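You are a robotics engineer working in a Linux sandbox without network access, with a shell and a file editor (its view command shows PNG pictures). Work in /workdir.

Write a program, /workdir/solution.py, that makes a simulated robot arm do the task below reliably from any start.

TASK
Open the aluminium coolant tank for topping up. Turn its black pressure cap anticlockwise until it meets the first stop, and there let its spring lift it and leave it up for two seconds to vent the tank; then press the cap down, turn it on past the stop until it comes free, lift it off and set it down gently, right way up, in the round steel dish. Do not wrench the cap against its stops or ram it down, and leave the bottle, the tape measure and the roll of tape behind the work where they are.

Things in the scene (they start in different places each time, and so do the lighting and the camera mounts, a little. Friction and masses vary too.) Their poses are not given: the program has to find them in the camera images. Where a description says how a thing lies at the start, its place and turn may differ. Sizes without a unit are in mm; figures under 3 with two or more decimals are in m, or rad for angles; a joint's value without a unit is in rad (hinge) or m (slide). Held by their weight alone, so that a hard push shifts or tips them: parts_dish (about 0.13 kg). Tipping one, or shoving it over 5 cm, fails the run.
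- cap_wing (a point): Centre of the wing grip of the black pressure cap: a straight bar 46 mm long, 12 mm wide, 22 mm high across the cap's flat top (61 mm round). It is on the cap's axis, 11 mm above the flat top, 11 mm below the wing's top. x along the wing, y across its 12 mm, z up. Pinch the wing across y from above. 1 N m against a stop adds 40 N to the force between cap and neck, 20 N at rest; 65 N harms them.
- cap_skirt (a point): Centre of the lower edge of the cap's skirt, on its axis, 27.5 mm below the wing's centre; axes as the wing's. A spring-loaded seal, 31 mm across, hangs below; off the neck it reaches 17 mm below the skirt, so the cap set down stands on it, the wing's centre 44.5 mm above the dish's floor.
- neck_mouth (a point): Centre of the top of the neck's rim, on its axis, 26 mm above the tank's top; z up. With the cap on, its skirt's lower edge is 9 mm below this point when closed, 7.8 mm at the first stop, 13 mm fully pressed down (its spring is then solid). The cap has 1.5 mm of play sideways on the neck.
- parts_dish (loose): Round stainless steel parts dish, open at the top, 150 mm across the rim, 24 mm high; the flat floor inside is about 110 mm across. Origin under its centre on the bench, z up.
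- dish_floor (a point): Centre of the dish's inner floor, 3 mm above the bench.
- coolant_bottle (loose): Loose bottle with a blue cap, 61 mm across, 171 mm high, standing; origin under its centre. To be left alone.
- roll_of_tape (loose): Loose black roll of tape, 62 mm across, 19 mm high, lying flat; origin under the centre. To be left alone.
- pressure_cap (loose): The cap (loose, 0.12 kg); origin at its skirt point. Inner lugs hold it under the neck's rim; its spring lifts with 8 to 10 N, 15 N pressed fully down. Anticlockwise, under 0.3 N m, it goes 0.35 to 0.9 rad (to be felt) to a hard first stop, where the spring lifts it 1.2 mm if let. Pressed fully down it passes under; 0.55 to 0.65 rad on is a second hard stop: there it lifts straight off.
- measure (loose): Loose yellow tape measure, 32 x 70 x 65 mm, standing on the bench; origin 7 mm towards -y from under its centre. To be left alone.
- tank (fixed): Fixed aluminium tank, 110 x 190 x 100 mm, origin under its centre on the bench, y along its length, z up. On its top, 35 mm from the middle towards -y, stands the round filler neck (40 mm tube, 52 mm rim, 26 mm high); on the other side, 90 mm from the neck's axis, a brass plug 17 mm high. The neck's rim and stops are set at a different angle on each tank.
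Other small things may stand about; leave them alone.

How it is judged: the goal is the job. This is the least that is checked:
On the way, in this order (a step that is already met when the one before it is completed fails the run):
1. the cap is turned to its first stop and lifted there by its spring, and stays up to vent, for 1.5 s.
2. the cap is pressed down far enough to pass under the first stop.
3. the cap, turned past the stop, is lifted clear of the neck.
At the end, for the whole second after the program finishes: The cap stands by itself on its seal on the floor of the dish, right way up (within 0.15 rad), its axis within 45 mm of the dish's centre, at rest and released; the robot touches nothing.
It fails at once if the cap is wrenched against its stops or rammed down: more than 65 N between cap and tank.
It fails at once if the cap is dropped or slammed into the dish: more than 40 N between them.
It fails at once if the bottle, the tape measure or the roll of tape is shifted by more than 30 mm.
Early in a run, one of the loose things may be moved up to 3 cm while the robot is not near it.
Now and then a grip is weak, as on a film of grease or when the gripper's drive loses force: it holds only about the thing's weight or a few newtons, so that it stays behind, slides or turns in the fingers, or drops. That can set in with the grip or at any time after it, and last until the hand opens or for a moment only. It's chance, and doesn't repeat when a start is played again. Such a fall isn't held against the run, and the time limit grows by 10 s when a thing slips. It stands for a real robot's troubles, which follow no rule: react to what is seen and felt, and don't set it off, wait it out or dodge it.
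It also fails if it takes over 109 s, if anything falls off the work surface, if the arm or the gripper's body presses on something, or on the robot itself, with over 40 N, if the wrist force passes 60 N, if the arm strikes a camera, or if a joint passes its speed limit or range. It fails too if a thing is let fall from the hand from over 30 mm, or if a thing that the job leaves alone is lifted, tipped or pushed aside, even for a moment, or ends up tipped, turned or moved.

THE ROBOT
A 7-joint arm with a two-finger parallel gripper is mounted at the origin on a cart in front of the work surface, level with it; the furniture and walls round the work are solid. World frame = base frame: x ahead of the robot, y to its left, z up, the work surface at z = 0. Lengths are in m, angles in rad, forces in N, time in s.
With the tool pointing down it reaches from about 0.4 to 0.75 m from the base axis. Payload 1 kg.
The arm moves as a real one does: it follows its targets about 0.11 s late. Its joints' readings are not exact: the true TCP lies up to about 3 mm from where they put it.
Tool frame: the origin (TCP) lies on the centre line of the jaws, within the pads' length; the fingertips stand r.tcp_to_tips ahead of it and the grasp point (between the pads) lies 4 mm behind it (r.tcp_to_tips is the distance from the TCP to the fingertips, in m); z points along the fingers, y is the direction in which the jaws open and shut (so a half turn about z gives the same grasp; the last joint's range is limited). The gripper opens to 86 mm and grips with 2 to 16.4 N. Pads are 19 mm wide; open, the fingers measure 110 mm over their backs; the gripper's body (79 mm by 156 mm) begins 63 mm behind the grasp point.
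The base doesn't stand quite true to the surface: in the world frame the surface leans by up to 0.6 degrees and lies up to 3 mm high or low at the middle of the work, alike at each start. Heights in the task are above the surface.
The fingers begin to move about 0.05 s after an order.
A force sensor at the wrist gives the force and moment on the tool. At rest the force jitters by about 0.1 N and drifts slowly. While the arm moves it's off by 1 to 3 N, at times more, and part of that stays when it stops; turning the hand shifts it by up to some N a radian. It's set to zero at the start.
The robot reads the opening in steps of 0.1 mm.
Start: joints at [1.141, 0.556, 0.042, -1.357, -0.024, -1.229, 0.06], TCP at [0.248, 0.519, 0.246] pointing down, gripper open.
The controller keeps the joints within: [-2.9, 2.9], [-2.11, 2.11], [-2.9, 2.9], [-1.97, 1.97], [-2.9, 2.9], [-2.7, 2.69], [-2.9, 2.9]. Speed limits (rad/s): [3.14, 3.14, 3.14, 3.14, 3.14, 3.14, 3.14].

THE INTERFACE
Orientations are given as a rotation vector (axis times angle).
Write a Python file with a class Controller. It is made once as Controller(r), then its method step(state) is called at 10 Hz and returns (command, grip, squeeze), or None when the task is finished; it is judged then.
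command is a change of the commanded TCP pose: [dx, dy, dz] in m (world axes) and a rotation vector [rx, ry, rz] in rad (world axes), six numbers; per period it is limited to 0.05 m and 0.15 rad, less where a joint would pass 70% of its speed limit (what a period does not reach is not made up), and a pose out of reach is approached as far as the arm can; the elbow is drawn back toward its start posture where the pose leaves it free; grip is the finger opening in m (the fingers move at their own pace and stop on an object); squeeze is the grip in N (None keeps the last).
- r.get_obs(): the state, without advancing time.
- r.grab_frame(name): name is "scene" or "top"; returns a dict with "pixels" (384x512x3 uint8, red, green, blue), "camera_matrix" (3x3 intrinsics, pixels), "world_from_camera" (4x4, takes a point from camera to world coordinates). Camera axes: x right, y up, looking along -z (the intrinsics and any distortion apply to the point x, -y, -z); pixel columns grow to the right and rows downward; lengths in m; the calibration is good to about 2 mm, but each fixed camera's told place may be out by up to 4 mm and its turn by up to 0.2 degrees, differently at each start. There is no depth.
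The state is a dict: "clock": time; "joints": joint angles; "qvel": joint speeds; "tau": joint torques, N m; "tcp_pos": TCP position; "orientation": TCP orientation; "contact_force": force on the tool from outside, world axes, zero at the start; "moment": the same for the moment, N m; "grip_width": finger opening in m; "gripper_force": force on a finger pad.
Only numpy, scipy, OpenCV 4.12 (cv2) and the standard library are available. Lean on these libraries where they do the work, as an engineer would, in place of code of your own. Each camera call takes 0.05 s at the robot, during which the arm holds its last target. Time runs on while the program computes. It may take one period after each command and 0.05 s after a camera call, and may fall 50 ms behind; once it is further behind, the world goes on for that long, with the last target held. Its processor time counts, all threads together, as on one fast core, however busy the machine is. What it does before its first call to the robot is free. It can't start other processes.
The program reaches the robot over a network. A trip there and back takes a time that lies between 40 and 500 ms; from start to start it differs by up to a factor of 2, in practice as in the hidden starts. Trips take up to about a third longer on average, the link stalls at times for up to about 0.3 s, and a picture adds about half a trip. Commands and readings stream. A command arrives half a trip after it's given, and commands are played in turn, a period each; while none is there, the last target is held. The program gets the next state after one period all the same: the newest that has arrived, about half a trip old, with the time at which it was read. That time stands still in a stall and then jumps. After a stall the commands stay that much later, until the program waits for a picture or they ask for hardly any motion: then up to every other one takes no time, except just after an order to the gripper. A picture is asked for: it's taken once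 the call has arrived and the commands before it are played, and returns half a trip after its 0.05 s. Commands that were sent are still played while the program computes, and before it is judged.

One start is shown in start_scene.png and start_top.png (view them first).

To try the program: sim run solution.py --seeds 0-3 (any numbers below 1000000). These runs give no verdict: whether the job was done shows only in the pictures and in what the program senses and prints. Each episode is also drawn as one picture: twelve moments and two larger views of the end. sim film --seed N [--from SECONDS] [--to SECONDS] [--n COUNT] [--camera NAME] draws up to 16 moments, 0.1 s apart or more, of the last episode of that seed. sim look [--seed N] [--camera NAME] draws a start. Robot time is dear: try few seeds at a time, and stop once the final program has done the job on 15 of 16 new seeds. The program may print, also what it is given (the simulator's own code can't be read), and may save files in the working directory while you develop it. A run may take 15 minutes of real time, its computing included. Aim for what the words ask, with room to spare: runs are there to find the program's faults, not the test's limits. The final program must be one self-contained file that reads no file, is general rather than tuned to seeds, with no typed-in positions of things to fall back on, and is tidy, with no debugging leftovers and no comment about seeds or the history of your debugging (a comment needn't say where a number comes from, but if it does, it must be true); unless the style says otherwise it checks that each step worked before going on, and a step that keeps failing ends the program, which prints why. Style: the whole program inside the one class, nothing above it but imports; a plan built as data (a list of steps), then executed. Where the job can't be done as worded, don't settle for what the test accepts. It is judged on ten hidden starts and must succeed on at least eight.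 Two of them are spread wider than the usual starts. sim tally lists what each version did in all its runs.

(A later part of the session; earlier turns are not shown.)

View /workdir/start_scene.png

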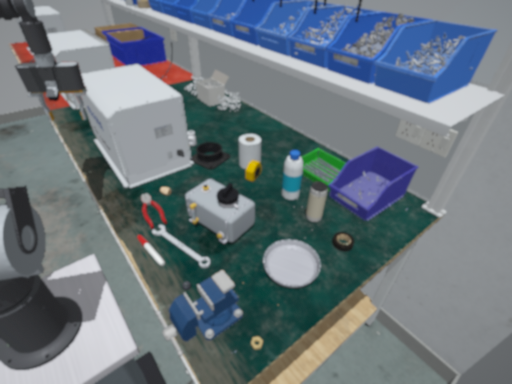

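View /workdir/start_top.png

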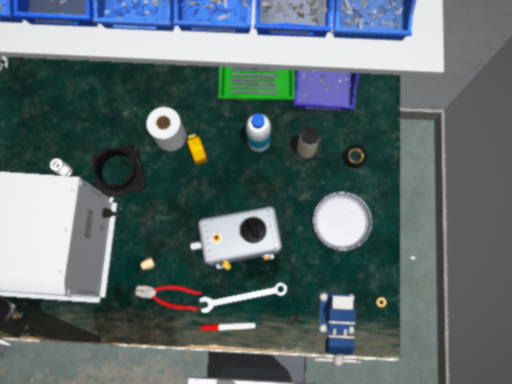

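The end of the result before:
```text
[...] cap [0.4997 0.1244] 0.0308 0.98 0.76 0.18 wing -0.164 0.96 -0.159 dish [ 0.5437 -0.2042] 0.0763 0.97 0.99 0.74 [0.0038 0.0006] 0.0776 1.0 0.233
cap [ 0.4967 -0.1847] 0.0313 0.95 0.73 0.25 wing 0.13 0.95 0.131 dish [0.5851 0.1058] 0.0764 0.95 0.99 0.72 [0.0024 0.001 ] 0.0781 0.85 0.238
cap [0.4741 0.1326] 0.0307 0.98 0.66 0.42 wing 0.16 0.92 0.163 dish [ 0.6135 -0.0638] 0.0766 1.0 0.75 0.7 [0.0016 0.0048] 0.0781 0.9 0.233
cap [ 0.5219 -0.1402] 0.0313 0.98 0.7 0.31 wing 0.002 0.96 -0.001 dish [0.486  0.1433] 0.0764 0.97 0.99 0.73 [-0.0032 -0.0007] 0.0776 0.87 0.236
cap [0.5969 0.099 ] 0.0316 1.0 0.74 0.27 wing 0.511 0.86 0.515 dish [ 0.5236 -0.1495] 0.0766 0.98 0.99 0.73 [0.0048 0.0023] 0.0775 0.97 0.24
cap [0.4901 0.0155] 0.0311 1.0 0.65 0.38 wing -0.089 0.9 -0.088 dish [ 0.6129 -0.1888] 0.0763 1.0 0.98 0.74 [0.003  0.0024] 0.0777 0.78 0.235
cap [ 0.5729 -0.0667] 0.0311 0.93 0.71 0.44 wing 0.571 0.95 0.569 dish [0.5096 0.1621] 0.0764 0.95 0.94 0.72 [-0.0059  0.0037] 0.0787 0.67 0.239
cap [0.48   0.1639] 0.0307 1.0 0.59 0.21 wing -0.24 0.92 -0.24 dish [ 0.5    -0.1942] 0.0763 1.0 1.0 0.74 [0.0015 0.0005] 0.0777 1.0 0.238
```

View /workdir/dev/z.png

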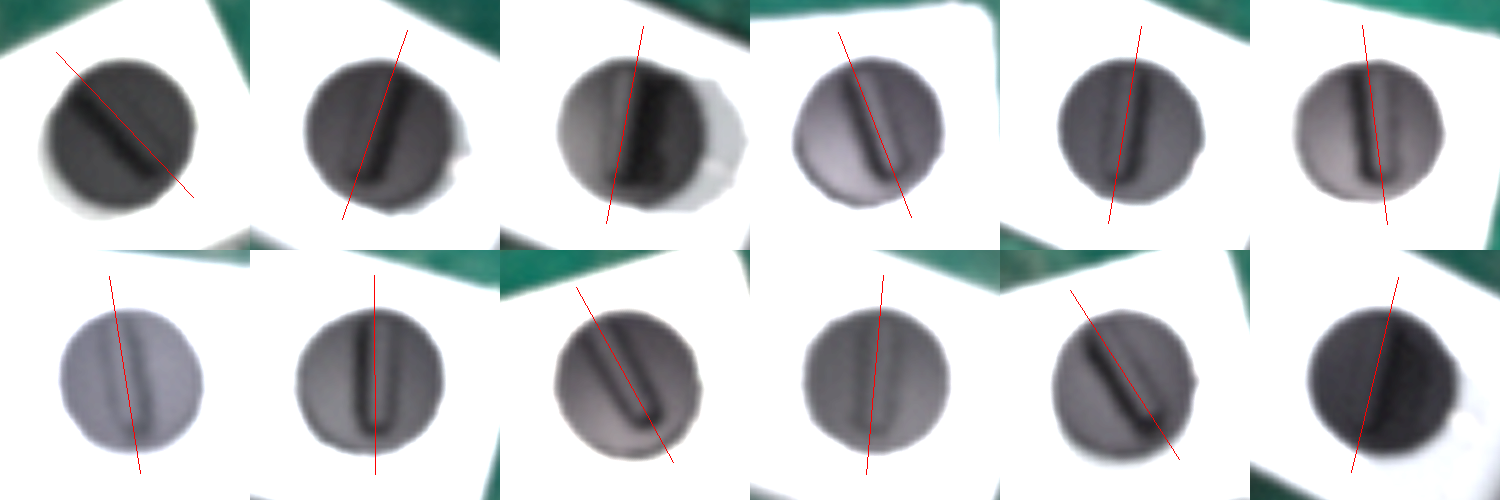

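```bash
cd /workdir; cat > dev/exp1.py <<'E'
import numpy as np, pickle, time, sys, cv2
from scipy.spatial.transform import Rotation as Rot
from scipy.optimize import least_squares
E
sed -n '/^def proj/,/^def ortho/p' dev/common.py | head -n -1 >> dev/exp1.py
sed -n '/^def plan_view/,/^if __name/p' dev/vis.py | head -n -1 >> dev/exp1.py
cat >> dev/exp1.py <<'E'
class Controller:
    def __init__(s,r):
        s.r=r;s.st=r.get_obs();s.log=[];s.tag=''
        s.p=s.st['tcp_pos'].copy();s.R=Rot.from_rotvec(s.st['orientation']);s.g=.086;s.sq=2
        s.gen=s.run()
    def step(s,st):
        s.st=st;p,R=s.p.copy(),s.R
        try: next(s.gen)
        except StopIteration:
            pickle.dump(s.log,open('/workdir/dev/log.pkl','wb'));return None
        s.log.append(dict(st,cp=s.p.copy(),cR=s.R.as_rotvec(),g=s.g,tag=s.tag))
        return np.r_[s.p-p,(s.R*R.inv()).as_rotvec()],s.g,s.sq
    def down(s,y): return Rot.from_euler('z',y)*Rot.from_euler('x',np.pi)
    def move(s,p,y,T):
        p0,R0=s.p.copy(),s.R;d=(s.down(y)*R0.inv()).as_rotvec();n=int(T*10)
        for i in range(1,n+1):
            u=i/n;u=u*u*(3-2*u);s.p=p0+(np.array(p)-p0)*u;s.R=Rot.from_rotvec(d*u)*R0;yield
    def wait(s,T):
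        for i in range(int(T*10)):yield
    def run(s):
        f=s.r.grab_frame('top');C=np.array([.55,0]);res=.003
        im,g=plan_view(f,C,.125,.42,res)
        sc=ringmean(im[...,0],.035,.046,res)-ringmean(im.max(2),0,.026,res)
        c=C+g[list(np.unravel_index(sc.argmax(),sc.shape))]
        c,r,q=circle(f,c,.125,.031,.008,1);a,co=wing(f,c);print(c,a)
        yield from s.wait(.5)
        s.tag='up';yield from s.move(s.p+[0,0,.09],1.124,1)
        s.tag='over';yield from s.move([*c,.33],a+np.pi/2,2.5)
        s.g=.075
        s.tag='down';yield from s.move([*c,.175],a+np.pi/2,1.5);yield from s.wait(1)
        s.tag='down2';yield from s.move([*c,.152],a+np.pi/2,1);yield from s.wait(1)
        s.tag='closeL';s.g=0;yield from s.wait(2.5)
        s.tag='open';s.g=.075;yield from s.wait(1)
        s.tag='rot';yield from s.move([*c,.152],a,1.5);yield from s.wait(1)
        s.tag='closeW';s.g=0;yield from s.wait(2.5)
        s.tag='open';s.g=.03;yield from s.wait(1)
        s.tag='touch';f0=s.st['contact_force'].copy()
        while s.st['contact_force'][2]-f0[2]<8 and s.p[2]>.12:
            s.p=s.p-[0,0,.0004];yield
        s.tag='hold';yield from s.wait(1.5)
        s.tag='back';yield from s.move(s.p+[0,0,.006],a,2);yield from s.wait(.5)
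E
cat > dev/pl.py <<'E'
import pickle,sys,numpy as np
from scipy.spatial.transform import Rotation as Rot
np.set_printoptions(suppress=True,linewidth=220)
L=pickle.load(open(sys.argv[1],'rb'));t0,t1,k=[float(x) for x in sys.argv[2:5]]
def yaw(v): m=Rot.from_rotvec(v).as_matrix();return np.arctan2(m[1,0],m[0,0])
F=lambda v,f:' '.join(f%x for x in v)
for l in L[::int(k)]:
    if t0<=l['clock']<=t1:
        print('%5.2f %-8s'%(l['clock'],l['tag'][:8]),'c',F(l['cp']*1e3,'%6.1f'),'%6.3f'%yaw(l['cR']),'|p',F(l['tcp_pos']*1e3,'%6.1f'),'%6.3f'%yaw(l['orientation']),'|F',F(l['contact_force'],'%5.1f'),'|M',F(l['moment'],'%6.3f'),'|w %4.1f %4.1f'%(l['grip_width']*1e3,l['gripper_force']))
E
sim run dev/exp1.py --seeds 0; python3 dev/pl.py dev/log.pkl 0 100 1
```

```text
seed 0: ran (29.1 s)
  peaks (forces smoothed over 0.04 s; joint_speed as a share of its limit): {'wrist_N': 11.46, 'joint_speed': 0.43}
  printed:
    [0.58023604 0.14983967] -0.3350123196441856
seed 0 drawn, picture: /workdir/pics/film_13_0.png
1 run
 0.00          c  246.9  518.3  239.7  1.124 |p  246.9  518.3  239.7  1.124 |F   0.0   0.0   0.0 |M -0.002 -0.001 -0.002 |w 85.5  0.0
 0.27          c  246.9  518.3  239.7  1.124 |p  247.3  518.8  240.7  1.124 |F   0.2   0.1   0.8 |M  0.017 -0.018 -0.001 |w 85.5  0.0
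 0.38          c  246.9  518.3  239.7  1.124 |p  247.0  518.6  240.1  1.125 |F  -0.2   0.0   0.4 |M  0.007  0.006  0.007 |w 85.5  0.0
 0.50          c  246.9  518.3  239.7  1.124 |p  247.3  518.7  240.5  1.124 |F   0.0  -0.0   0.7 |M  0.011 -0.015 -0.000 |w 85.5  0.0
 0.60          c  246.9  518.3  239.7  1.124 |p  247.1  518.7  240.3  1.125 |F  -0.2  -0.1   0.4 |M  0.009  0.003 -0.001 |w 85.5  0.0
 0.68 up       c  246.9  518.3  242.2  1.124 |p  247.2  518.7  240.5  1.124 |F  -0.2  -0.0   0.6 |M -0.003 -0.014  0.001 |w 85.5  0.0
 0.80 up       c  246.9  518.3  249.0  1.124 |p  247.1  518.7  240.4  1.124 |F  -0.1   0.2   0.5 |M  0.004  0.001 -0.000 |w 85.5  0.0
 0.89 up       c  246.9  518.3  259.1  1.124 |p  247.2  518.6  240.4  1.124 |F   0.1  -0.0   0.5 |M  0.004 -0.005 -0.007 |w 85.5  0.0
 1.00 up       c  246.9  518.3  271.4  1.124 |p  247.2  518.9  241.1  1.124 |F   0.4   0.5  -0.0 |M  0.023 -0.023 -0.003 |w 85.5  0.0
 1.09 up       c  246.9  518.3  284.7  1.124 |p  247.1  518.2  245.9  1.124 |F  -0.1   0.0  -0.2 |M  0.000 -0.006  0.001 |w 85.5  0.0
 1.19 up       c  246.9  518.3  298.0  1.124 |p  247.8  518.7  257.4  1.125 |F   0.3   0.3   0.3 |M  0.011 -0.011 -0.006 |w 85.5  0.0
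 1.28 up       c  246.9  518.3  310.2  1.124 |p  248.3  518.5  269.3  1.124 |F  -0.7   0.1   0.8 |M -0.004  0.008 -0.010 |w 85.5  0.0
 1.40 up       c  246.9  518.3  320.3  1.124 |p  247.9  518.8  284.1  1.125 |F   0.0   1.2  -0.1 |M  0.009  0.008 -0.008 |w 85.5  0.0
 1.50 up       c  246.9  518.3  327.2  1.124 |p  248.1  518.8  297.5  1.124 |F   0.3   0.9   0.5 |M  0.008  0.003  0.006 |w 85.5  0.0
 1.60 up       c  246.9  518.3  329.7  1.124 |p  248.3  518.7  310.6  1.124 |F   0.2   0.9   0.8 |M  0.003 -0.006 -0.004 |w 85.5  0.0
 1.70 over     c  248.4  516.5  329.7  1.125 |p  248.3  518.8  321.9  1.124 |F  -0.1   0.2   0.7 |M -0.014  0.016 -0.004 |w 85.5  0.0
 1.78 over     c  252.9  511.6  329.7  1.126 |p  248.4  518.8  329.2  1.124 |F  -0.7   0.5   0.6 |M -0.001  0.004 -0.001 |w 85.5  0.0
 1.89 over     c  260.1  503.6  329.7  1.128 |p  248.5  518.8  335.0  1.124 |F   0.5   0.3   0.9 |M  0.002  0.006 -0.001 |w 85.5  0.0
 2.00 over     c  269.8  493.0  329.7  1.132 |p  248.8  518.0  336.2  1.123 |F  -0.1   0.2   0.4 |M -0.001  0.016 -0.008 |w 85.5  0.0
 2.09 over     c  281.6  479.9  329.7  1.136 |p  251.5  516.6  337.5  1.126 |F  -0.2   0.6   0.3 |M  0.022  0.026 -0.005 |w 85.5  0.0
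 2.20 over     c  295.3  464.8  329.7  1.140 |p  256.9  510.6  338.4  1.132 |F  -1.0   0.3   0.9 |M  0.016  0.039 -0.001 |w 85.5  0.0
 2.29 over     c  310.7  447.8  329.7  1.145 |p  263.8  501.9  337.3  1.135 |F  -0.1   1.0   0.8 |M  0.020  0.041 -0.001 |w 85.5  0.0
 2.40 over     c  327.4  429.2  329.8  1.151 |p  276.8  488.1  337.3  1.135 |F   0.0   0.2   0.0 |M  0.001  0.004 -0.002 |w 85.5  0.0
 2.49 over     c  345.4  409.4  329.8  1.157 |p  288.1  475.5  337.5  1.140 |F  -1.1   0.5   0.1 |M  0.009  0.025  0.003 |w 85.5  0.0
 2.60 over     c  364.2  388.6  329.8  1.163 |p  303.7  458.4  337.6  1.145 |F  -0.6  -0.3   0.5 |M  0.007  0.010  0.002 |w 85.5  0.0
 2.70 over     c  383.7  367.0  329.8  1.170 |p  319.8  440.7  337.8  1.150 |F  -0.3   1.1  -0.1 |M  0.010  0.013  0.005 |w 85.5  0.0
 2.80 over     c  403.6  345.1  329.8  1.177 |p  337.1  421.6  337.9  1.156 |F   0.6   0.4  -0.4 |M  0.006  0.012  0.000 |w 85.5  0.0
 2.89 over     c  423.6  323.0  329.9  1.183 |p  354.0  403.0  338.0  1.161 |F  -0.2  -0.7   1.3 |M  0.011  0.011  0.002 |w 85.5  0.0
 3.00 over     c  443.4  301.0  329.9  1.190 |p  374.7  380.2  338.1  1.168 |F  -0.9  -1.1   1.2 |M  0.006  0.004 -0.000 |w 85.5  0.0
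 3.09 over     c  462.9  279.5  329.9  1.196 |p  392.7  360.2  338.2  1.174 |F   0.1   2.0   1.2 |M  0.018  0.014  0.004 |w 85.5  0.0
 3.20 over     c  481.7  258.7  329.9  1.203 |p  413.3  335.4  338.3  1.181 |F  -0.5  -0.2   0.5 |M  0.004  0.013  0.004 |w 85.5  0.0
 3.29 over     c  499.7  238.9  329.9  1.209 |p  430.7  314.5  339.5  1.187 |F  -0.0  -0.1   0.5 |M -0.011  0.025 -0.004 |w 85.5  0.0
 3.40 over     c  516.5  220.3  329.9  1.214 |p  452.0  291.0  340.2  1.194 |F  -0.9  -0.4   1.3 |M  0.002  0.021  0.002 |w 85.5  0.0
 3.50 over     c  531.8  203.3  330.0  1.220 |p  471.1  269.8  340.1  1.200 |F   0.4   0.7  -0.2 |M  0.006  0.017  0.002 |w 85.5  0.0
 3.60 over     c  545.6  188.2  330.0  1.224 |p  489.7  248.6  340.2  1.203 |F  -0.9   0.4  -0.4 |M -0.012  0.012 -0.000 |w 85.5  0.0
 3.68 over     c  557.4  175.1  330.0  1.228 |p  503.5  232.0  340.1  1.205 |F  -0.4  -0.2   0.8 |M -0.007  0.032  0.000 |w 85.5  0.0
 3.80 over     c  567.0  164.5  330.0  1.231 |p  522.2  210.7  340.4  1.209 |F   0.3  -0.5   1.3 |M -0.024  0.006  0.003 |w 85.5  0.0
 3.90 over     c  574.2  156.5  330.0  1.234 |p  536.6  194.9  340.1  1.213 |F  -0.1  -0.1  -0.3 |M  0.010  0.020  0.001 |w 85.5  0.0
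 4.00 over     c  578.7  151.6  330.0  1.235 |p  549.5  180.6  340.0  1.218 |F  -1.1   0.7   0.5 |M -0.001  0.015  0.009 |w 85.5  0.0
 4.09 over     c  580.2  149.8  330.0  1.236 |p  559.8  168.9  339.9  1.221 |F  -0.2  -0.5   0.8 |M -0.023  0.019  0.006 |w 85.5  0.0
 4.18 down     c  580.2  149.8  328.0  1.236 |p  568.7  160.6  339.4  1.225 |F   0.1  -0.9   0.8 |M -0.021  0.000  0.005 |w 85.5  0.0
 4.28 down     c  580.2  149.8  322.5  1.236 |p  575.6  154.6  337.9  1.230 |F  -0.2   0.1   0.5 |M -0.019  0.007 -0.003 |w 85.5  0.0
 4.40 down     c  580.2  149.8  313.9  1.236 |p  580.2  150.4  337.0  1.233 |F  -0.8   0.1   0.5 |M -0.029  0.015 -0.004 |w 85.5  0.0
 4.50 down     c  580.2  149.8  302.8  1.236 |p  581.1  150.1  336.4  1.235 |F  -0.5   0.1   0.5 |M -0.011  0.034  0.000 |w 77.7  0.0
 4.59 down     c  580.2  149.8  289.8  1.236 |p  583.1  151.3  335.7  1.236 |F   0.3   0.5   1.0 |M  0.019 -0.025 -0.003 |w 75.3  0.0
 4.69 down     c  580.2  149.8  275.4  1.236 |p  583.1  151.1  329.5  1.236 |F  -0.8  -0.5   1.4 |M -0.001  0.025 -0.000 |w 75.1  0.0
 4.80 down     c  580.2  149.8  260.2  1.236 |p  582.4  151.2  317.4  1.237 |F  -0.8  -0.0   0.4 |M -0.006  0.027 -0.003 |w 74.9  0.0
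 4.88 down     c  580.2  149.8  244.8  1.236 |p  582.3  151.3  307.3  1.238 |F  -0.1  -0.3   1.3 |M  0.004  0.020  0.003 |w 74.9  0.0
 4.99 down     c  580.2  149.8  229.6  1.236 |p  582.4  151.6  292.7  1.239 |F   0.4   0.2   1.0 |M  0.005  0.024 -0.001 |w 74.9  0.0
 5.08 down     c  580.2  149.8  215.2  1.236 |p  582.5  151.9  280.6  1.240 |F  -0.5  -0.3  -0.0 |M -0.002  0.025  0.005 |w 74.9  0.0
 5.20 down     c  580.2  149.8  202.2  1.236 |p  582.8  150.6  261.5  1.239 |F  -0.3  -0.7   0.1 |M -0.004  0.017  0.003 |w 74.9  0.0
 5.30 down     c  580.2  149.8  191.1  1.236 |p  583.0  149.9  246.1  1.238 |F   0.2  -0.2   0.3 |M  0.007  0.010 -0.002 |w 74.9  0.0
 5.40 down     c  580.2  149.8  182.5  1.236 |p  583.0  149.8  231.1  1.238 |F  -1.0   0.9  -0.3 |M -0.003  0.020  0.005 |w 74.9  0.0
 5.50 down     c  580.2  149.8  177.0  1.236 |p  583.0  149.5  217.1  1.237 |F  -1.0  -0.3   0.7 |M -0.007  0.019  0.002 |w 74.9  0.0
 5.59 down     c  580.2  149.8  175.0  1.236 |p  582.8  149.8  205.7  1.237 |F  -1.1   0.8   1.0 |M  0.009  0.029  0.008 |w 74.9  0.0
 5.69 down     c  580.2  149.8  175.0  1.236 |p  582.4  149.5  195.3  1.236 |F  -0.3   0.2   1.2 |M -0.012  0.027  0.007 |w 74.9  0.0
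 5.80 down     c  580.2  149.8  175.0  1.236 |p  582.1  149.7  187.2  1.236 |F  -0.2   0.2   0.6 |M  0.003  0.030 -0.003 |w 74.9  0.0
 5.89 down     c  580.2  149.8  175.0  1.236 |p  581.8  150.1  183.2  1.236 |F  -0.4  -0.1   0.7 |M -0.004  0.018 -0.000 |w 74.9  0.0
 6.00 down     c  580.2  149.8  175.0  1.236 |p  581.9  150.2  182.0  1.237 |F  -0.2   0.3   0.8 |M -0.000  0.020  0.000 |w 74.9  0.0
 6.10 down     c  580.2  149.8  175.0  1.236 |p  582.0  150.2  182.0  1.236 |F  -0.3   0.4   0.8 |M  0.004  0.009  0.002 |w 74.9  0.0
 6.20 down     c  580.2  149.8  175.0  1.236 |p  581.7  150.1  181.7  1.236 |F  -0.4   0.3   0.7 |M  0.001  0.018  0.001 |w 74.9  0.0
 6.30 down     c  580.2  149.8  175.0  1.236 |p  581.6  150.0  181.6  1.235 |F  -0.4   0.1   0.7 |M -0.002  0.012  0.005 |w 74.9  0.0
 6.40 down     c  580.2  149.8  175.0  1.236 |p  581.4  150.0  181.5  1.234 |F  -0.4   0.4   0.6 |M  0.009  0.017  0.004 |w 74.9  0.0
 6.50 down     c  580.2  149.8  175.0  1.236 |p  581.5  150.0  181.4  1.235 |F  -0.5   0.1   0.7 |M -0.020  0.013 -0.003 |w 74.9  0.0
 6.60 down     c  580.2  149.8  175.0  1.236 |p  581.1  151.5  181.1  1.237 |F  -0.6   0.4   0.6 |M  0.013  0.030  0.006 |w 74.9  0.0
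 6.70 down2    c  580.2  149.8  174.4  1.236 |p  581.3  151.0  180.9  1.237 |F  -0.1   0.4   0.8 |M  0.004  0.016  0.005 |w 74.9  0.0
 6.79 down2    c  580.2  149.8  172.6  1.236 |p  581.5  150.3  180.8  1.236 |F  -0.5   0.2   0.6 |M  0.002  0.024  0.000 |w 74.9  0.0
 6.90 down2    c  580.2  149.8  170.0  1.236 |p  581.4  150.3  180.6  1.236 |F  -0.7   0.4   0.9 |M  0.009  0.023 -0.002 |w 74.9  0.0
 6.99 down2    c  580.2  149.8  166.9  1.236 |p  581.7  150.1  180.5  1.235 |F  -0.4   0.4   0.7 |M  0.004  0.014  0.002 |w 74.9  0.0
 7.10 down2    c  580.2  149.8  163.5  1.236 |p  581.8  150.1  179.9  1.235 |F  -0.5   0.5   0.8 |M  0.004  0.027  0.004 |w 74.9  0.0
 7.20 down2    c  580.2  149.8  160.1  1.236 |p  581.9  150.1  179.0  1.235 |F  -0.6   0.5   0.7 |M  0.016  0.019  0.003 |w 74.9  0.0
 7.30 down2    c  580.2  149.8  157.0  1.236 |p  582.2  150.2  177.9  1.235 |F  -0.4   0.3   0.6 |M -0.000  0.017  0.003 |w 74.9  0.0
 7.39 down2    c  580.2  149.8  154.4  1.236 |p  582.6  150.3  175.5  1.235 |F  -0.4   0.5   1.7 |M  0.002  0.007  0.003 |w 74.9  0.0
 7.50 down2    c  580.2  149.8  152.6  1.236 |p  581.9  150.2  170.3  1.235 |F  -0.5   0.4   0.8 |M  0.004  0.021 -0.002 |w 74.9  0.0
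 7.59 down2    c  580.2  149.8  152.0  1.236 |p  581.8  150.2  166.7  1.235 |F  -0.3   0.4   0.5 |M  0.006  0.013  0.005 |w 74.9  0.0
 7.70 down2    c  580.2  149.8  152.0  1.236 |p  581.8  150.1  163.1  1.235 |F  -0.4   0.5   0.4 |M  0.004  0.020  0.002 |w 74.9  0.0
 7.80 down2    c  580.2  149.8  152.0  1.236 |p  581.7  150.1  160.6  1.235 |F  -0.2   0.6   0.6 |M  0.002  0.018 -0.002 |w 74.9  0.0
 7.90 down2    c  580.2  149.8  152.0  1.236 |p  581.7  150.1  159.2  1.235 |F  -0.4   0.5   0.8 |M  0.001  0.018  0.000 |w 74.9  0.0
 7.98 down2    c  580.2  149.8  152.0  1.236 |p  581.8  150.1  158.9  1.235 |F  -0.4   0.2   0.6 |M -0.003  0.013  0.004 |w 74.9  0.0
 8.09 down2    c  580.2  149.8  152.0  1.236 |p  581.9  150.2  158.9  1.235 |F  -0.3   0.4   0.9 |M -0.006  0.017  0.007 |w 74.9  0.0
 8.20 down2    c  580.2  149.8  152.0  1.236 |p  581.8  150.1  158.7  1.235 |F  -0.3   0.3   0.7 |M -0.002  0.012 -0.000 |w 74.9  0.0
 8.29 down2    c  580.2  149.8  152.0  1.236 |p  581.8  150.1  158.7  1.235 |F  -0.3   0.3   0.7 |M -0.005  0.013  0.007 |w 74.9  0.0
 8.40 down2    c  580.2  149.8  152.0  1.236 |p  581.7  150.1  158.6  1.235 |F  -0.4   0.2   0.8 |M  0.006  0.024  0.005 |w 74.9  0.0
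 8.50 down2    c  580.2  149.8  152.0  1.236 |p  581.7  150.1  158.6  1.235 |F  -0.3   0.3   0.8 |M  0.002  0.018  0.001 |w 74.9  0.0
 8.59 down2    c  580.2  149.8  152.0  1.236 |p  581.7  150.1  158.5  1.235 |F  -0.3   0.3   0.8 |M  0.001  0.021 -0.001 |w 74.9  0.0
 8.70 closeL   c  580.2  149.8  152.0  1.236 |p  581.7  150.1  158.4  1.235 |F  -0.3   0.2   0.8 |M -0.001  0.018  0.004 |w 74.9  0.0
 8.78 closeL   c  580.2  149.8  152.0  1.236 |p  581.7  150.1  158.4  1.235 |F  -0.1   0.2   0.7 |M -0.001  0.024 -0.000 |w 74.9  0.0
 8.89 closeL   c  580.2  149.8  152.0  1.236 |p  581.7  150.1  158.3  1.235 |F  -0.4   0.2   0.8 |M -0.002  0.020  0.001 |w 74.9  0.0
 9.00 closeL   c  580.2  149.8  152.0  1.236 |p  581.7  150.1  158.3  1.235 |F  -0.4   0.2   0.8 |M -0.003  0.024 -0.000 |w 65.1  0.0
 9.10 closeL   c  580.2  149.8  152.0  1.236 |p  579.7  150.7  158.0  1.234 |F  -5.6   2.1   3.8 |M  0.449  0.920 -0.014 |w 48.4  2.2
 9.20 closeL   c  580.2  149.8  152.0  1.236 |p  579.0  151.4  157.8  1.237 |F  -4.8   1.0   4.4 |M  0.213  0.928  0.029 |w 46.6  2.1
 9.28 closeL   c  580.2  149.8  152.0  1.236 |p  580.0  150.8  157.9  1.236 |F  -3.6   1.4   3.9 |M  0.297  0.770  0.017 |w 48.9  1.9
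 9.39 closeL   c  580.2  149.8  152.0  1.236 |p  579.8  151.0  157.9  1.237 |F  -4.8   1.4   4.2 |M  0.252  0.868  0.033 |w 48.5  2.0
 9.45 closeL   c  580.2  149.8  152.0  1.236 |p  580.7  150.6  158.0  1.235 |F  -3.8   1.5   3.5 |M  0.296  0.752  0.021 |w 50.4  2.0
 9.59 closeL   c  580.2  149.8  152.0  1.236 |p  580.6  150.6  157.9  1.236 |F  -4.1   1.6   3.9 |M  0.311  0.831  0.014 |w 50.3  2.0
 9.70 closeL   c  580.2  149.8  152.0  1.236 |p  581.1  150.4  158.0  1.235 |F  -4.1   1.8   3.7 |M  0.363  0.794  0.014 |w 51.2  2.0
 9.80 closeL   c  580.2  149.8  152.0  1.236 |p  581.1  150.4  157.9  1.236 |F  -4.2   1.7   3.8 |M  0.337  0.813  0.018 |w 51.2  2.0
 9.89 closeL   c  580.2  149.8  152.0  1.236 |p  581.1  150.4  157.9  1.236 |F  -4.3   1.6   3.8 |M  0.349  0.803  0.013 |w 51.4  2.0
10.00 closeL   c  580.2  149.8  152.0  1.236 |p  581.2  150.3  158.0  1.236 |F  -4.1   1.8   3.8 |M  0.370  0.795  0.012 |w 51.6  2.0
10.09 closeL   c  580.2  149.8  152.0  1.236 |p  581.3  150.3  158.0  1.236 |F  -4.2   1.8   3.9 |M  0.380  0.789  0.013 |w 51.8  2.0
10.20 closeL   c  580.2  149.8  152.0  1.236 |p  581.5  150.2  158.0  1.235 |F  -4.1   1.9   3.7 |M  0.377  0.776  0.011 |w 52.1  2.0
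10.29 closeL   c  580.2  149.8  152.0  1.236 |p  581.5  150.2  158.0  1.235 |F  -4.0   1.8   3.8 |M  0.383  0.781  0.010 |w 52.2  2.0
10.40 closeL   c  580.2  149.8  152.0  1.236 |p  581.5  150.2  158.0  1.235 |F  -4.1   2.0   3.9 |M  0.398  0.776  0.004 |w 52.3  2.0
10.48 closeL   c  580.2  149.8  152.0  1.236 |p  581.6  150.2  158.0  1.236 |F  -3.9   2.0   3.9 |M  0.399  0.779  0.005 |w 52.3  2.0
10.60 closeL   c  580.2  149.8  152.0  1.236 |p  581.6  150.2  158.0  1.235 |F  -3.9   2.0   4.1 |M  0.401  0.788  0.007 |w 52.5  2.0
10.70 closeL   c  580.2  149.8  152.0  1.236 |p  581.4  150.2  158.1  1.235 |F  -3.9   2.0   2.3 |M  0.388  0.757  0.000 |w 52.1  2.0
10.80 closeL   c  580.2  149.8  152.0  1.236 |p  581.4  150.2  158.1  1.235 |F  -4.1   1.9   1.7 |M  0.375  0.736  0.001 |w 51.9  2.0
10.90 closeL   c  580.2  149.8  152.0  1.236 |p  581.4  150.2  158.1  1.235 |F  -4.0   2.0   1.4 |M  0.361  0.725  0.005 |w 51.9  2.0
11.00 closeL   c  580.2  149.8  152.0  1.236 |p  581.4  150.2  158.2  1.236 |F  -3.9   2.1   0.7 |M  0.381  0.712  0.005 |w 52.1  2.0
11.10 closeL   c  580.2  149.8  152.0  1.236 |p  581.4  150.2  158.2  1.235 |F  -4.0   1.9   0.5 |M  0.364  0.704  0.008 |w 51.9  2.0
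11.20 open     c  580.2  149.8  152.0  1.236 |p  581.4  150.2  158.2  1.235 |F  -4.0   2.1   0.1 |M  0.361  0.696  0.003 |w 51.9  2.0
< truncated lines 118-170 >
...6.48 closeW   c  580.2  149.8  152.0 -0.335 |p  581.6  149.7  158.8 -0.321 |F   2.5  -6.4   1.4 |M -0.514  0.110 -0.030 |w 12.6  2.0
16.60 closeW   c  580.2  149.8  152.0 -0.335 |p  581.7  149.8  158.8 -0.321 |F   2.4  -6.5   1.5 |M -0.529  0.124 -0.025 |w 12.6  2.0
16.69 closeW   c  580.2  149.8  152.0 -0.335 |p  581.7  149.8  158.8 -0.321 |F   2.3  -6.4   1.5 |M -0.548  0.136 -0.030 |w 12.6  2.0
16.79 closeW   c  580.2  149.8  152.0 -0.335 |p  581.7  149.8  158.8 -0.321 |F   2.3  -6.6   1.4 |M -0.561  0.136 -0.030 |w 12.6  2.0
16.90 closeW   c  580.2  149.8  152.0 -0.335 |p  581.7  149.9  158.8 -0.321 |F   2.5  -6.5   1.6 |M -0.577  0.142 -0.032 |w 12.6  2.0
16.99 closeW   c  580.2  149.8  152.0 -0.335 |p  581.7  149.9  158.8 -0.321 |F   2.3  -6.7   1.6 |M -0.588  0.154 -0.031 |w 12.6  2.0
17.10 closeW   c  580.2  149.8  152.0 -0.335 |p  581.7  149.9  158.8 -0.321 |F   2.4  -6.6   1.7 |M -0.595  0.154 -0.033 |w 12.6  2.0
17.19 open     c  580.2  149.8  152.0 -0.335 |p  581.7  149.9  158.8 -0.321 |F   2.3  -6.8   1.7 |M -0.596  0.165 -0.031 |w 12.6  2.0
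17.29 open     c  580.2  149.8  152.0 -0.335 |p  581.7  150.0  158.8 -0.321 |F   2.2  -6.9   1.7 |M -0.602  0.169 -0.026 |w 12.6  2.0
17.40 open     c  580.2  149.8  152.0 -0.335 |p  581.7  150.0  158.8 -0.321 |F   2.1  -6.9   1.7 |M -0.616  0.169 -0.031 |w 12.6  2.0
17.50 open     c  580.2  149.8  152.0 -0.335 |p  582.6  151.5  158.7 -0.322 |F   3.6  -4.5   0.3 |M -0.185 -0.111 -0.063 |w 17.7  0.0
17.60 open     c  580.2  149.8  152.0 -0.335 |p  582.5  153.6  158.7 -0.318 |F   3.3  -4.2   0.1 |M -0.146 -0.088 -0.050 |w 28.2  0.0
17.70 open     c  580.2  149.8  152.0 -0.335 |p  582.7  151.7  158.8 -0.320 |F   3.2  -4.6   0.5 |M -0.172 -0.112 -0.051 |w 29.7  0.0
17.78 open     c  580.2  149.8  152.0 -0.335 |p  582.8  150.9  158.8 -0.320 |F   3.6  -4.5   0.6 |M -0.170 -0.120 -0.056 |w 30.0  0.0
17.89 open     c  580.2  149.8  152.0 -0.335 |p  582.3  151.0  158.8 -0.320 |F   3.6  -4.0   0.5 |M -0.157 -0.118 -0.048 |w 30.0  0.0
17.99 open     c  580.2  149.8  152.0 -0.335 |p  582.2  150.5  158.8 -0.320 |F   3.7  -4.3   0.7 |M -0.165 -0.125 -0.053 |w 30.0  0.0
18.10 open     c  580.2  149.8  152.0 -0.335 |p  582.0  150.3  158.8 -0.321 |F   3.8  -4.4   0.7 |M -0.160 -0.129 -0.058 |w 30.0  0.0
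18.20 touch    c  580.2  149.8  151.6 -0.335 |p  581.9  150.3  158.8 -0.320 |F   3.8  -4.4   0.6 |M -0.166 -0.129 -0.063 |w 30.0  0.0
18.30 touch    c  580.2  149.8  151.2 -0.335 |p  581.9  150.2  158.8 -0.321 |F   4.0  -4.5   0.7 |M -0.171 -0.131 -0.063 |w 30.0  0.0
18.40 touch    c  580.2  149.8  150.8 -0.335 |p  581.8  150.2  158.8 -0.321 |F   3.9  -4.5   0.6 |M -0.166 -0.132 -0.061 |w 30.0  0.0
18.49 touch    c  580.2  149.8  150.4 -0.335 |p  581.8  150.2  158.8 -0.320 |F   3.9  -4.5   0.7 |M -0.167 -0.143 -0.057 |w 30.0  0.0
18.60 touch    c  580.2  149.8  150.0 -0.335 |p  581.5  150.1  158.4 -0.320 |F   3.6  -4.3   0.8 |M -0.166 -0.127 -0.056 |w 30.0  0.0
18.70 touch    c  580.2  149.8  149.6 -0.335 |p  581.2  150.0  158.0 -0.320 |F   3.9  -4.5   0.6 |M -0.177 -0.131 -0.053 |w 30.0  0.0
18.80 touch    c  580.2  149.8  149.2 -0.335 |p  581.3  150.0  157.6 -0.320 |F   3.7  -4.2   0.6 |M -0.158 -0.127 -0.052 |w 30.0  0.0
18.88 touch    c  580.2  149.8  148.8 -0.335 |p  581.4  150.0  157.3 -0.320 |F   3.9  -4.4   0.7 |M -0.171 -0.131 -0.056 |w 30.0  0.0
19.00 touch    c  580.2  149.8  148.4 -0.335 |p  581.6  150.1  156.9 -0.320 |F   3.7  -4.8   0.6 |M -0.173 -0.129 -0.046 |w 30.0  0.0
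19.10 touch    c  580.2  149.8  148.0 -0.335 |p  581.7  150.1  156.5 -0.320 |F   3.9  -4.6   0.7 |M -0.168 -0.136 -0.059 |w 30.0  0.0
19.20 touch    c  580.2  149.8  147.6 -0.335 |p  581.7  150.1  156.2 -0.320 |F   3.8  -4.6   0.8 |M -0.161 -0.127 -0.062 |w 30.0  0.0
19.30 touch    c  580.2  149.8  147.2 -0.335 |p  581.8  150.1  155.8 -0.320 |F   3.6  -4.5   0.6 |M -0.157 -0.138 -0.054 |w 30.0  0.0
19.40 touch    c  580.2  149.8  146.8 -0.335 |p  581.8  150.1  155.5 -0.320 |F   3.7  -4.7   0.4 |M -0.172 -0.128 -0.057 |w 30.0  0.0
19.50 touch    c  580.2  149.8  146.4 -0.335 |p  581.8  150.2  155.2 -0.320 |F   3.8  -4.5   0.6 |M -0.159 -0.130 -0.060 |w 30.0  0.0
19.60 touch    c  580.2  149.8  146.0 -0.335 |p  581.9  150.2  154.9 -0.320 |F   4.0  -4.3   0.6 |M -0.160 -0.135 -0.062 |w 30.0  0.0
19.69 touch    c  580.2  149.8  145.6 -0.335 |p  581.9  150.2  154.6 -0.320 |F   3.9  -4.5   0.7 |M -0.162 -0.135 -0.051 |w 30.0  0.0
19.80 touch    c  580.2  149.8  145.2 -0.335 |p  581.9  150.2  154.3 -0.320 |F   3.8  -4.3   0.7 |M -0.161 -0.136 -0.054 |w 30.0  0.0
19.90 touch    c  580.2  149.8  144.8 -0.335 |p  581.9  150.2  154.0 -0.320 |F   3.6  -4.5   0.7 |M -0.162 -0.130 -0.053 |w 30.0  0.0
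20.00 touch    c  580.2  149.8  144.4 -0.335 |p  582.0  150.2  153.7 -0.320 |F   3.9  -4.4   0.8 |M -0.161 -0.129 -0.059 |w 30.0  0.0
20.09 touch    c  580.2  149.8  144.0 -0.335 |p  582.0  150.2  153.4 -0.320 |F   3.9  -4.4   0.8 |M -0.164 -0.130 -0.052 |w 30.0  0.0
20.20 touch    c  580.2  149.8  143.6 -0.335 |p  582.0  150.2  153.1 -0.320 |F   3.9  -4.5   0.9 |M -0.163 -0.128 -0.052 |w 30.0  0.0
20.28 touch    c  580.2  149.8  143.2 -0.335 |p  582.0  150.2  152.9 -0.320 |F   3.7  -4.5   0.8 |M -0.162 -0.118 -0.062 |w 30.0  0.0
20.39 touch    c  580.2  149.8  142.8 -0.335 |p  582.1  150.2  152.6 -0.320 |F   3.8  -4.5   0.9 |M -0.159 -0.130 -0.049 |w 30.0  0.0
20.50 touch    c  580.2  149.8  142.4 -0.335 |p  582.1  150.2  152.4 -0.320 |F   3.9  -4.6   0.7 |M -0.169 -0.125 -0.055 |w 30.0  0.0
20.60 touch    c  580.2  149.8  142.0 -0.335 |p  582.2  150.2  151.8 -0.320 |F   4.2  -4.5   0.9 |M -0.166 -0.136 -0.057 |w 30.0  0.0
20.70 touch    c  580.2  149.8  141.6 -0.335 |p  581.8  150.2  150.5 -0.320 |F   4.0  -4.5   0.3 |M -0.157 -0.122 -0.059 |w 30.0  0.0
20.79 touch    c  580.2  149.8  141.2 -0.335 |p  581.8  150.2  149.9 -0.320 |F   3.8  -4.6   0.7 |M -0.161 -0.133 -0.048 |w 30.0  0.0
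20.88 touch    c  580.2  149.8  140.8 -0.335 |p  581.8  150.1  149.4 -0.320 |F   3.8  -4.6   0.8 |M -0.164 -0.123 -0.057 |w 30.0  0.0
21.00 touch    c  580.2  149.8  140.4 -0.335 |p  581.8  150.1  148.8 -0.320 |F   3.6  -4.6   0.8 |M -0.161 -0.129 -0.054 |w 30.0  0.0
21.10 touch    c  580.2  149.8  140.0 -0.335 |p  581.8  150.1  148.4 -0.320 |F   3.8  -4.4   0.8 |M -0.165 -0.130 -0.054 |w 30.0  0.0
21.19 touch    c  580.2  149.8  139.6 -0.335 |p  581.8  150.1  148.0 -0.320 |F   3.8  -4.5   0.9 |M -0.162 -0.122 -0.054 |w 30.0  0.0
21.28 touch    c  580.2  149.8  139.2 -0.335 |p  581.8  150.1  147.7 -0.320 |F   3.7  -4.2   0.9 |M -0.163 -0.132 -0.046 |w 30.0  0.0
21.39 touch    c  580.2  149.8  138.8 -0.335 |p  581.8  150.1  147.2 -0.320 |F   3.6  -4.4   0.9 |M -0.155 -0.125 -0.050 |w 30.0  0.0
21.50 touch    c  580.2  149.8  138.4 -0.335 |p  581.8  150.1  146.8 -0.320 |F   3.7  -4.3   0.7 |M -0.164 -0.125 -0.051 |w 30.0  0.0
21.59 touch    c  580.2  149.8  138.0 -0.335 |p  581.8  150.1  146.4 -0.320 |F   3.8  -4.4   0.6 |M -0.157 -0.127 -0.053 |w 30.0  0.0
21.70 touch    c  580.2  149.8  137.6 -0.335 |p  581.8  150.1  146.0 -0.320 |F   3.7  -4.5   0.6 |M -0.167 -0.129 -0.052 |w 30.0  0.0
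21.80 touch    c  580.2  149.8  137.2 -0.335 |p  581.8  150.1  145.6 -0.320 |F   3.9  -4.3   0.7 |M -0.156 -0.132 -0.055 |w 30.0  0.0
21.90 touch    c  580.2  149.8  136.8 -0.335 |p  581.8  150.2  145.2 -0.320 |F   3.8  -4.3   0.8 |M -0.161 -0.129 -0.055 |w 30.0  0.0
22.00 touch    c  580.2  149.8  136.4 -0.335 |p  581.8  150.1  144.8 -0.320 |F   3.7  -4.3   0.9 |M -0.165 -0.128 -0.058 |w 30.0  0.0
22.10 touch    c  580.2  149.8  136.0 -0.335 |p  581.8  150.1  144.4 -0.320 |F   3.7  -4.5   1.0 |M -0.160 -0.131 -0.051 |w 30.0  0.0
22.15 touch    c  580.2  149.8  135.6 -0.335 |p  581.8  150.1  144.2 -0.320 |F   3.7  -4.3   0.6 |M -0.157 -0.127 -0.060 |w 30.0  0.0
22.15 touch    c  580.2  149.8  135.2 -0.335 |p  581.8  150.1  144.2 -0.320 |F   3.7  -4.3   0.6 |M -0.157 -0.127 -0.060 |w 30.0  0.0
22.40 touch    c  580.2  149.8  134.8 -0.335 |p  581.7  150.1  143.2 -0.320 |F   3.7  -4.3   0.7 |M -0.161 -0.131 -0.051 |w 30.0  0.0
22.50 touch    c  580.2  149.8  134.4 -0.335 |p  581.8  150.1  143.2 -0.320 |F   3.8  -4.3   0.8 |M -0.160 -0.132 -0.057 |w 30.0  0.0
22.58 touch    c  580.2  149.8  134.0 -0.335 |p  581.8  150.2  143.1 -0.320 |F   3.8  -4.3   0.8 |M -0.151 -0.134 -0.054 |w 30.0  0.0
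22.69 touch    c  580.2  149.8  133.6 -0.335 |p  581.8  150.2  142.6 -0.320 |F   3.7  -4.5   0.7 |M -0.161 -0.122 -0.056 |w 30.0  0.0
22.80 touch    c  580.2  149.8  133.2 -0.335 |p  581.8  150.1  142.1 -0.320 |F   3.8  -4.3   0.6 |M -0.164 -0.136 -0.061 |w 30.0  0.0
22.90 touch    c  580.2  149.8  132.8 -0.335 |p  581.8  150.1  141.7 -0.320 |F   3.8  -4.2   0.7 |M -0.153 -0.125 -0.053 |w 30.0  0.0
22.99 touch    c  580.2  149.8  132.4 -0.335 |p  581.8  150.1  141.5 -0.320 |F   3.5  -4.3   1.4 |M -0.167 -0.083 -0.059 |w 30.0  0.3
23.10 touch    c  580.2  149.8  132.0 -0.335 |p  581.8  150.1  141.4 -0.320 |F   3.1  -4.4   2.8 |M -0.175 -0.002 -0.061 |w 30.0  1.0
23.19 touch    c  580.2  149.8  131.6 -0.335 |p  581.8  150.1  141.4 -0.320 |F   2.6  -4.5   4.4 |M -0.169  0.112 -0.053 |w 30.0  1.8
23.28 touch    c  580.2  149.8  131.2 -0.335 |p  581.8  150.1  141.4 -0.320 |F   2.0  -4.5   6.2 |M -0.170  0.236 -0.051 |w 30.0  2.8
23.40 touch    c  580.2  149.8  130.8 -0.335 |p  581.8  150.1  141.3 -0.320 |F   1.6  -4.4   7.7 |M -0.175  0.324 -0.055 |w 30.0  3.4
23.49 touch    c  580.2  149.8  130.4 -0.335 |p  581.9  150.1  141.3 -0.320 |F   1.4  -4.3   8.5 |M -0.164  0.376 -0.053 |w 30.0  3.9
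23.58 hold     c  580.2  149.8  130.4 -0.335 |p  581.9  150.1  141.2 -0.320 |F   1.3  -4.4   9.2 |M -0.178  0.416 -0.061 |w 30.0  4.3
23.70 hold     c  580.2  149.8  130.4 -0.335 |p  582.0  150.1  141.0 -0.320 |F   0.8  -4.5   9.9 |M -0.172  0.459 -0.052 |w 30.0  4.5
23.78 hold     c  580.2  149.8  130.4 -0.335 |p  582.0  150.1  140.7 -0.320 |F   1.0  -4.5  10.2 |M -0.178  0.480 -0.056 |w 30.0  4.6
23.90 hold     c  580.2  149.8  130.4 -0.335 |p  582.0  150.1  140.4 -0.320 |F   0.8  -4.5  10.3 |M -0.181  0.498 -0.047 |w 30.0  4.8
24.00 hold     c  580.2  149.8  130.4 -0.335 |p  582.0  150.1  140.1 -0.320 |F   0.5  -4.6  10.6 |M -0.182  0.521 -0.056 |w 30.0  5.0
24.06 hold     c  580.2  149.8  130.4 -0.335 |p  582.0  150.1  140.0 -0.320 |F   0.6  -4.5  10.5 |M -0.178  0.522 -0.054 |w 30.0  5.0
24.06 hold     c  580.2  149.8  130.4 -0.335 |p  582.0  150.1  140.0 -0.320 |F   0.6  -4.5  10.5 |M -0.178  0.522 -0.054 |w 30.0  5.0
24.30 hold     c  580.2  149.8  130.4 -0.335 |p  582.0  150.1  140.0 -0.320 |F   0.7  -4.6  10.7 |M -0.177  0.534 -0.053 |w 30.0  5.1
24.40 hold     c  580.2  149.8  130.4 -0.335 |p  582.0  150.1  140.0 -0.320 |F   0.7  -4.6  10.7 |M -0.178  0.530 -0.059 |w 30.0  5.1
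24.50 hold     c  580.2  149.8  130.4 -0.335 |p  582.0  150.1  140.0 -0.320 |F   0.6  -4.6  10.8 |M -0.183  0.523 -0.058 |w 30.0  5.1
24.58 hold     c  580.2  149.8  130.4 -0.335 |p  582.0  150.1  139.9 -0.320 |F   0.7  -4.5  10.8 |M -0.174  0.525 -0.059 |w 30.0  5.1
24.70 hold     c  580.2  149.8  130.4 -0.335 |p  582.0  150.1  139.9 -0.320 |F   0.6  -4.5  10.7 |M -0.173  0.524 -0.057 |w 30.0  5.1
24.80 hold     c  580.2  149.8  130.4 -0.335 |p  582.0  150.1  139.9 -0.320 |F   0.6  -4.3  10.9 |M -0.172  0.524 -0.057 |w 30.0  5.1
24.90 hold     c  580.2  149.8  130.4 -0.335 |p  582.0  150.1  139.9 -0.320 |F   0.6  -4.5  10.9 |M -0.170  0.529 -0.051 |w 30.0  5.1
24.98 hold     c  580.2  149.8  130.4 -0.335 |p  582.0  150.1  139.9 -0.320 |F   0.7  -4.5  10.9 |M -0.172  0.528 -0.049 |w 30.0  5.1
25.10 back     c  580.2  149.8  130.4 -0.335 |p  582.0  150.1  139.9 -0.320 |F   0.5  -4.6  10.9 |M -0.169  0.530 -0.051 |w 30.0  5.2
25.20 back     c  580.2  149.8  130.6 -0.335 |p  582.0  150.1  139.8 -0.320 |F   0.6  -4.5  10.9 |M -0.174  0.530 -0.055 |w 30.0  5.2
25.30 back     c  580.2  149.8  130.8 -0.335 |p  582.0  150.1  139.8 -0.320 |F   0.6  -4.5  11.0 |M -0.174  0.524 -0.056 |w 30.0  5.2
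25.40 back     c  580.2  149.8  131.0 -0.335 |p  582.0  150.1  139.8 -0.320 |F   0.6  -4.6  10.9 |M -0.171  0.528 -0.057 |w 30.0  5.2
25.50 back     c  580.2  149.8  131.3 -0.335 |p  582.0  150.1  139.8 -0.320 |F   0.6  -4.4  10.9 |M -0.170  0.536 -0.058 |w 30.0  5.2
25.59 back     c  580.2  149.8  131.7 -0.335 |p  582.0  150.1  139.8 -0.320 |F   0.6  -4.5  11.1 |M -0.175  0.543 -0.050 |w 30.0  5.2
25.69 back     c  580.2  149.8  132.1 -0.335 |p  582.0  150.1  139.8 -0.320 |F   0.5  -4.5  11.1 |M -0.178  0.540 -0.056 |w 30.0  5.2
25.79 back     c  580.2  149.8  132.5 -0.335 |p  582.0  150.1  139.8 -0.320 |F   0.5  -4.5  11.0 |M -0.182  0.541 -0.057 |w 30.0  5.2
25.90 back     c  580.2  149.8  133.0 -0.335 |p  582.0  150.1  139.8 -0.320 |F   0.5  -4.4  11.1 |M -0.189  0.551 -0.055 |w 30.0  5.2
25.98 back     c  580.2  149.8  133.4 -0.335 |p  582.0  150.1  139.8 -0.320 |F   0.5  -4.5  11.2 |M -0.183  0.552 -0.060 |w 30.0  5.2
26.07 back     c  580.2  149.8  133.8 -0.335 |p  582.0  150.1  139.8 -0.320 |F   0.5  -4.6  11.1 |M -0.187  0.560 -0.065 |w 30.0  5.2
26.20 back     c  580.2  149.8  134.3 -0.335 |p  582.0  150.1  139.8 -0.320 |F   0.6  -4.6  10.9 |M -0.165  0.490 -0.058 |w 30.0  5.2
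26.30 back     c  580.2  149.8  134.7 -0.335 |p  581.9  150.1  139.8 -0.320 |F   1.1  -4.4  10.8 |M -0.146  0.434 -0.057 |w 30.0  5.2
26.38 back     c  580.2  149.8  135.1 -0.335 |p  581.9  150.1  139.9 -0.320 |F   1.3  -4.5  10.9 |M -0.131  0.396 -0.052 |w 30.0  5.1
26.49 back     c  580.2  149.8  135.5 -0.335 |p  581.9  150.1  139.9 -0.320 |F   1.6  -4.3  10.9 |M -0.110  0.315 -0.056 |w 30.0  5.1
26.60 back     c  580.2  149.8  135.8 -0.335 |p  581.9  150.1  139.9 -0.320 |F   1.8  -4.3  10.8 |M -0.101  0.249 -0.058 |w 30.0  5.1
26.69 back     c  580.2  149.8  136.0 -0.335 |p  581.9  150.1  140.0 -0.320 |F   2.1  -4.1  10.8 |M -0.081  0.206 -0.054 |w 30.0  5.1
26.78 back     c  580.2  149.8  136.2 -0.335 |p  581.9  150.1  140.0 -0.320 |F   2.4  -4.3  10.7 |M -0.069  0.146 -0.054 |w 30.0  5.1
26.90 back     c  580.2  149.8  136.4 -0.335 |p  581.9  150.1  140.0 -0.320 |F   2.5  -4.2  10.7 |M -0.059  0.100 -0.056 |w 30.0  5.0
26.92 back     c  580.2  149.8  136.4 -0.335 |p  581.8  150.1  140.0 -0.320 |F   2.7  -4.1  10.6 |M -0.045  0.087 -0.053 |w 30.0  5.0
26.92 back     c  580.2  149.8  136.4 -0.335 |p  581.8  150.1  140.0 -0.320 |F   2.7  -4.1  10.6 |M -0.045  0.087 -0.053 |w 30.0  5.0
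27.20 back     c  580.2  149.8  136.4 -0.335 |p  581.8  150.1  140.1 -0.320 |F   3.0  -4.1  10.6 |M -0.030  0.004 -0.060 |w 30.0  5.0
27.29 back     c  580.2  149.8  136.4 -0.335 |p  581.8  150.1  140.1 -0.320 |F   3.2  -4.0  10.5 |M -0.027 -0.011 -0.059 |w 30.0  5.0
27.39 back     c  580.2  149.8  136.4 -0.335 |p  581.8  150.1  140.1 -0.320 |F   3.2  -4.0  10.5 |M -0.027 -0.023 -0.056 |w 30.0  5.0
27.50 back     c  580.2  149.8  136.4 -0.335 |p  581.8  150.1  140.1 -0.320 |F   3.3  -3.9  10.5 |M -0.031 -0.018 -0.052 |w 30.0  5.0
```

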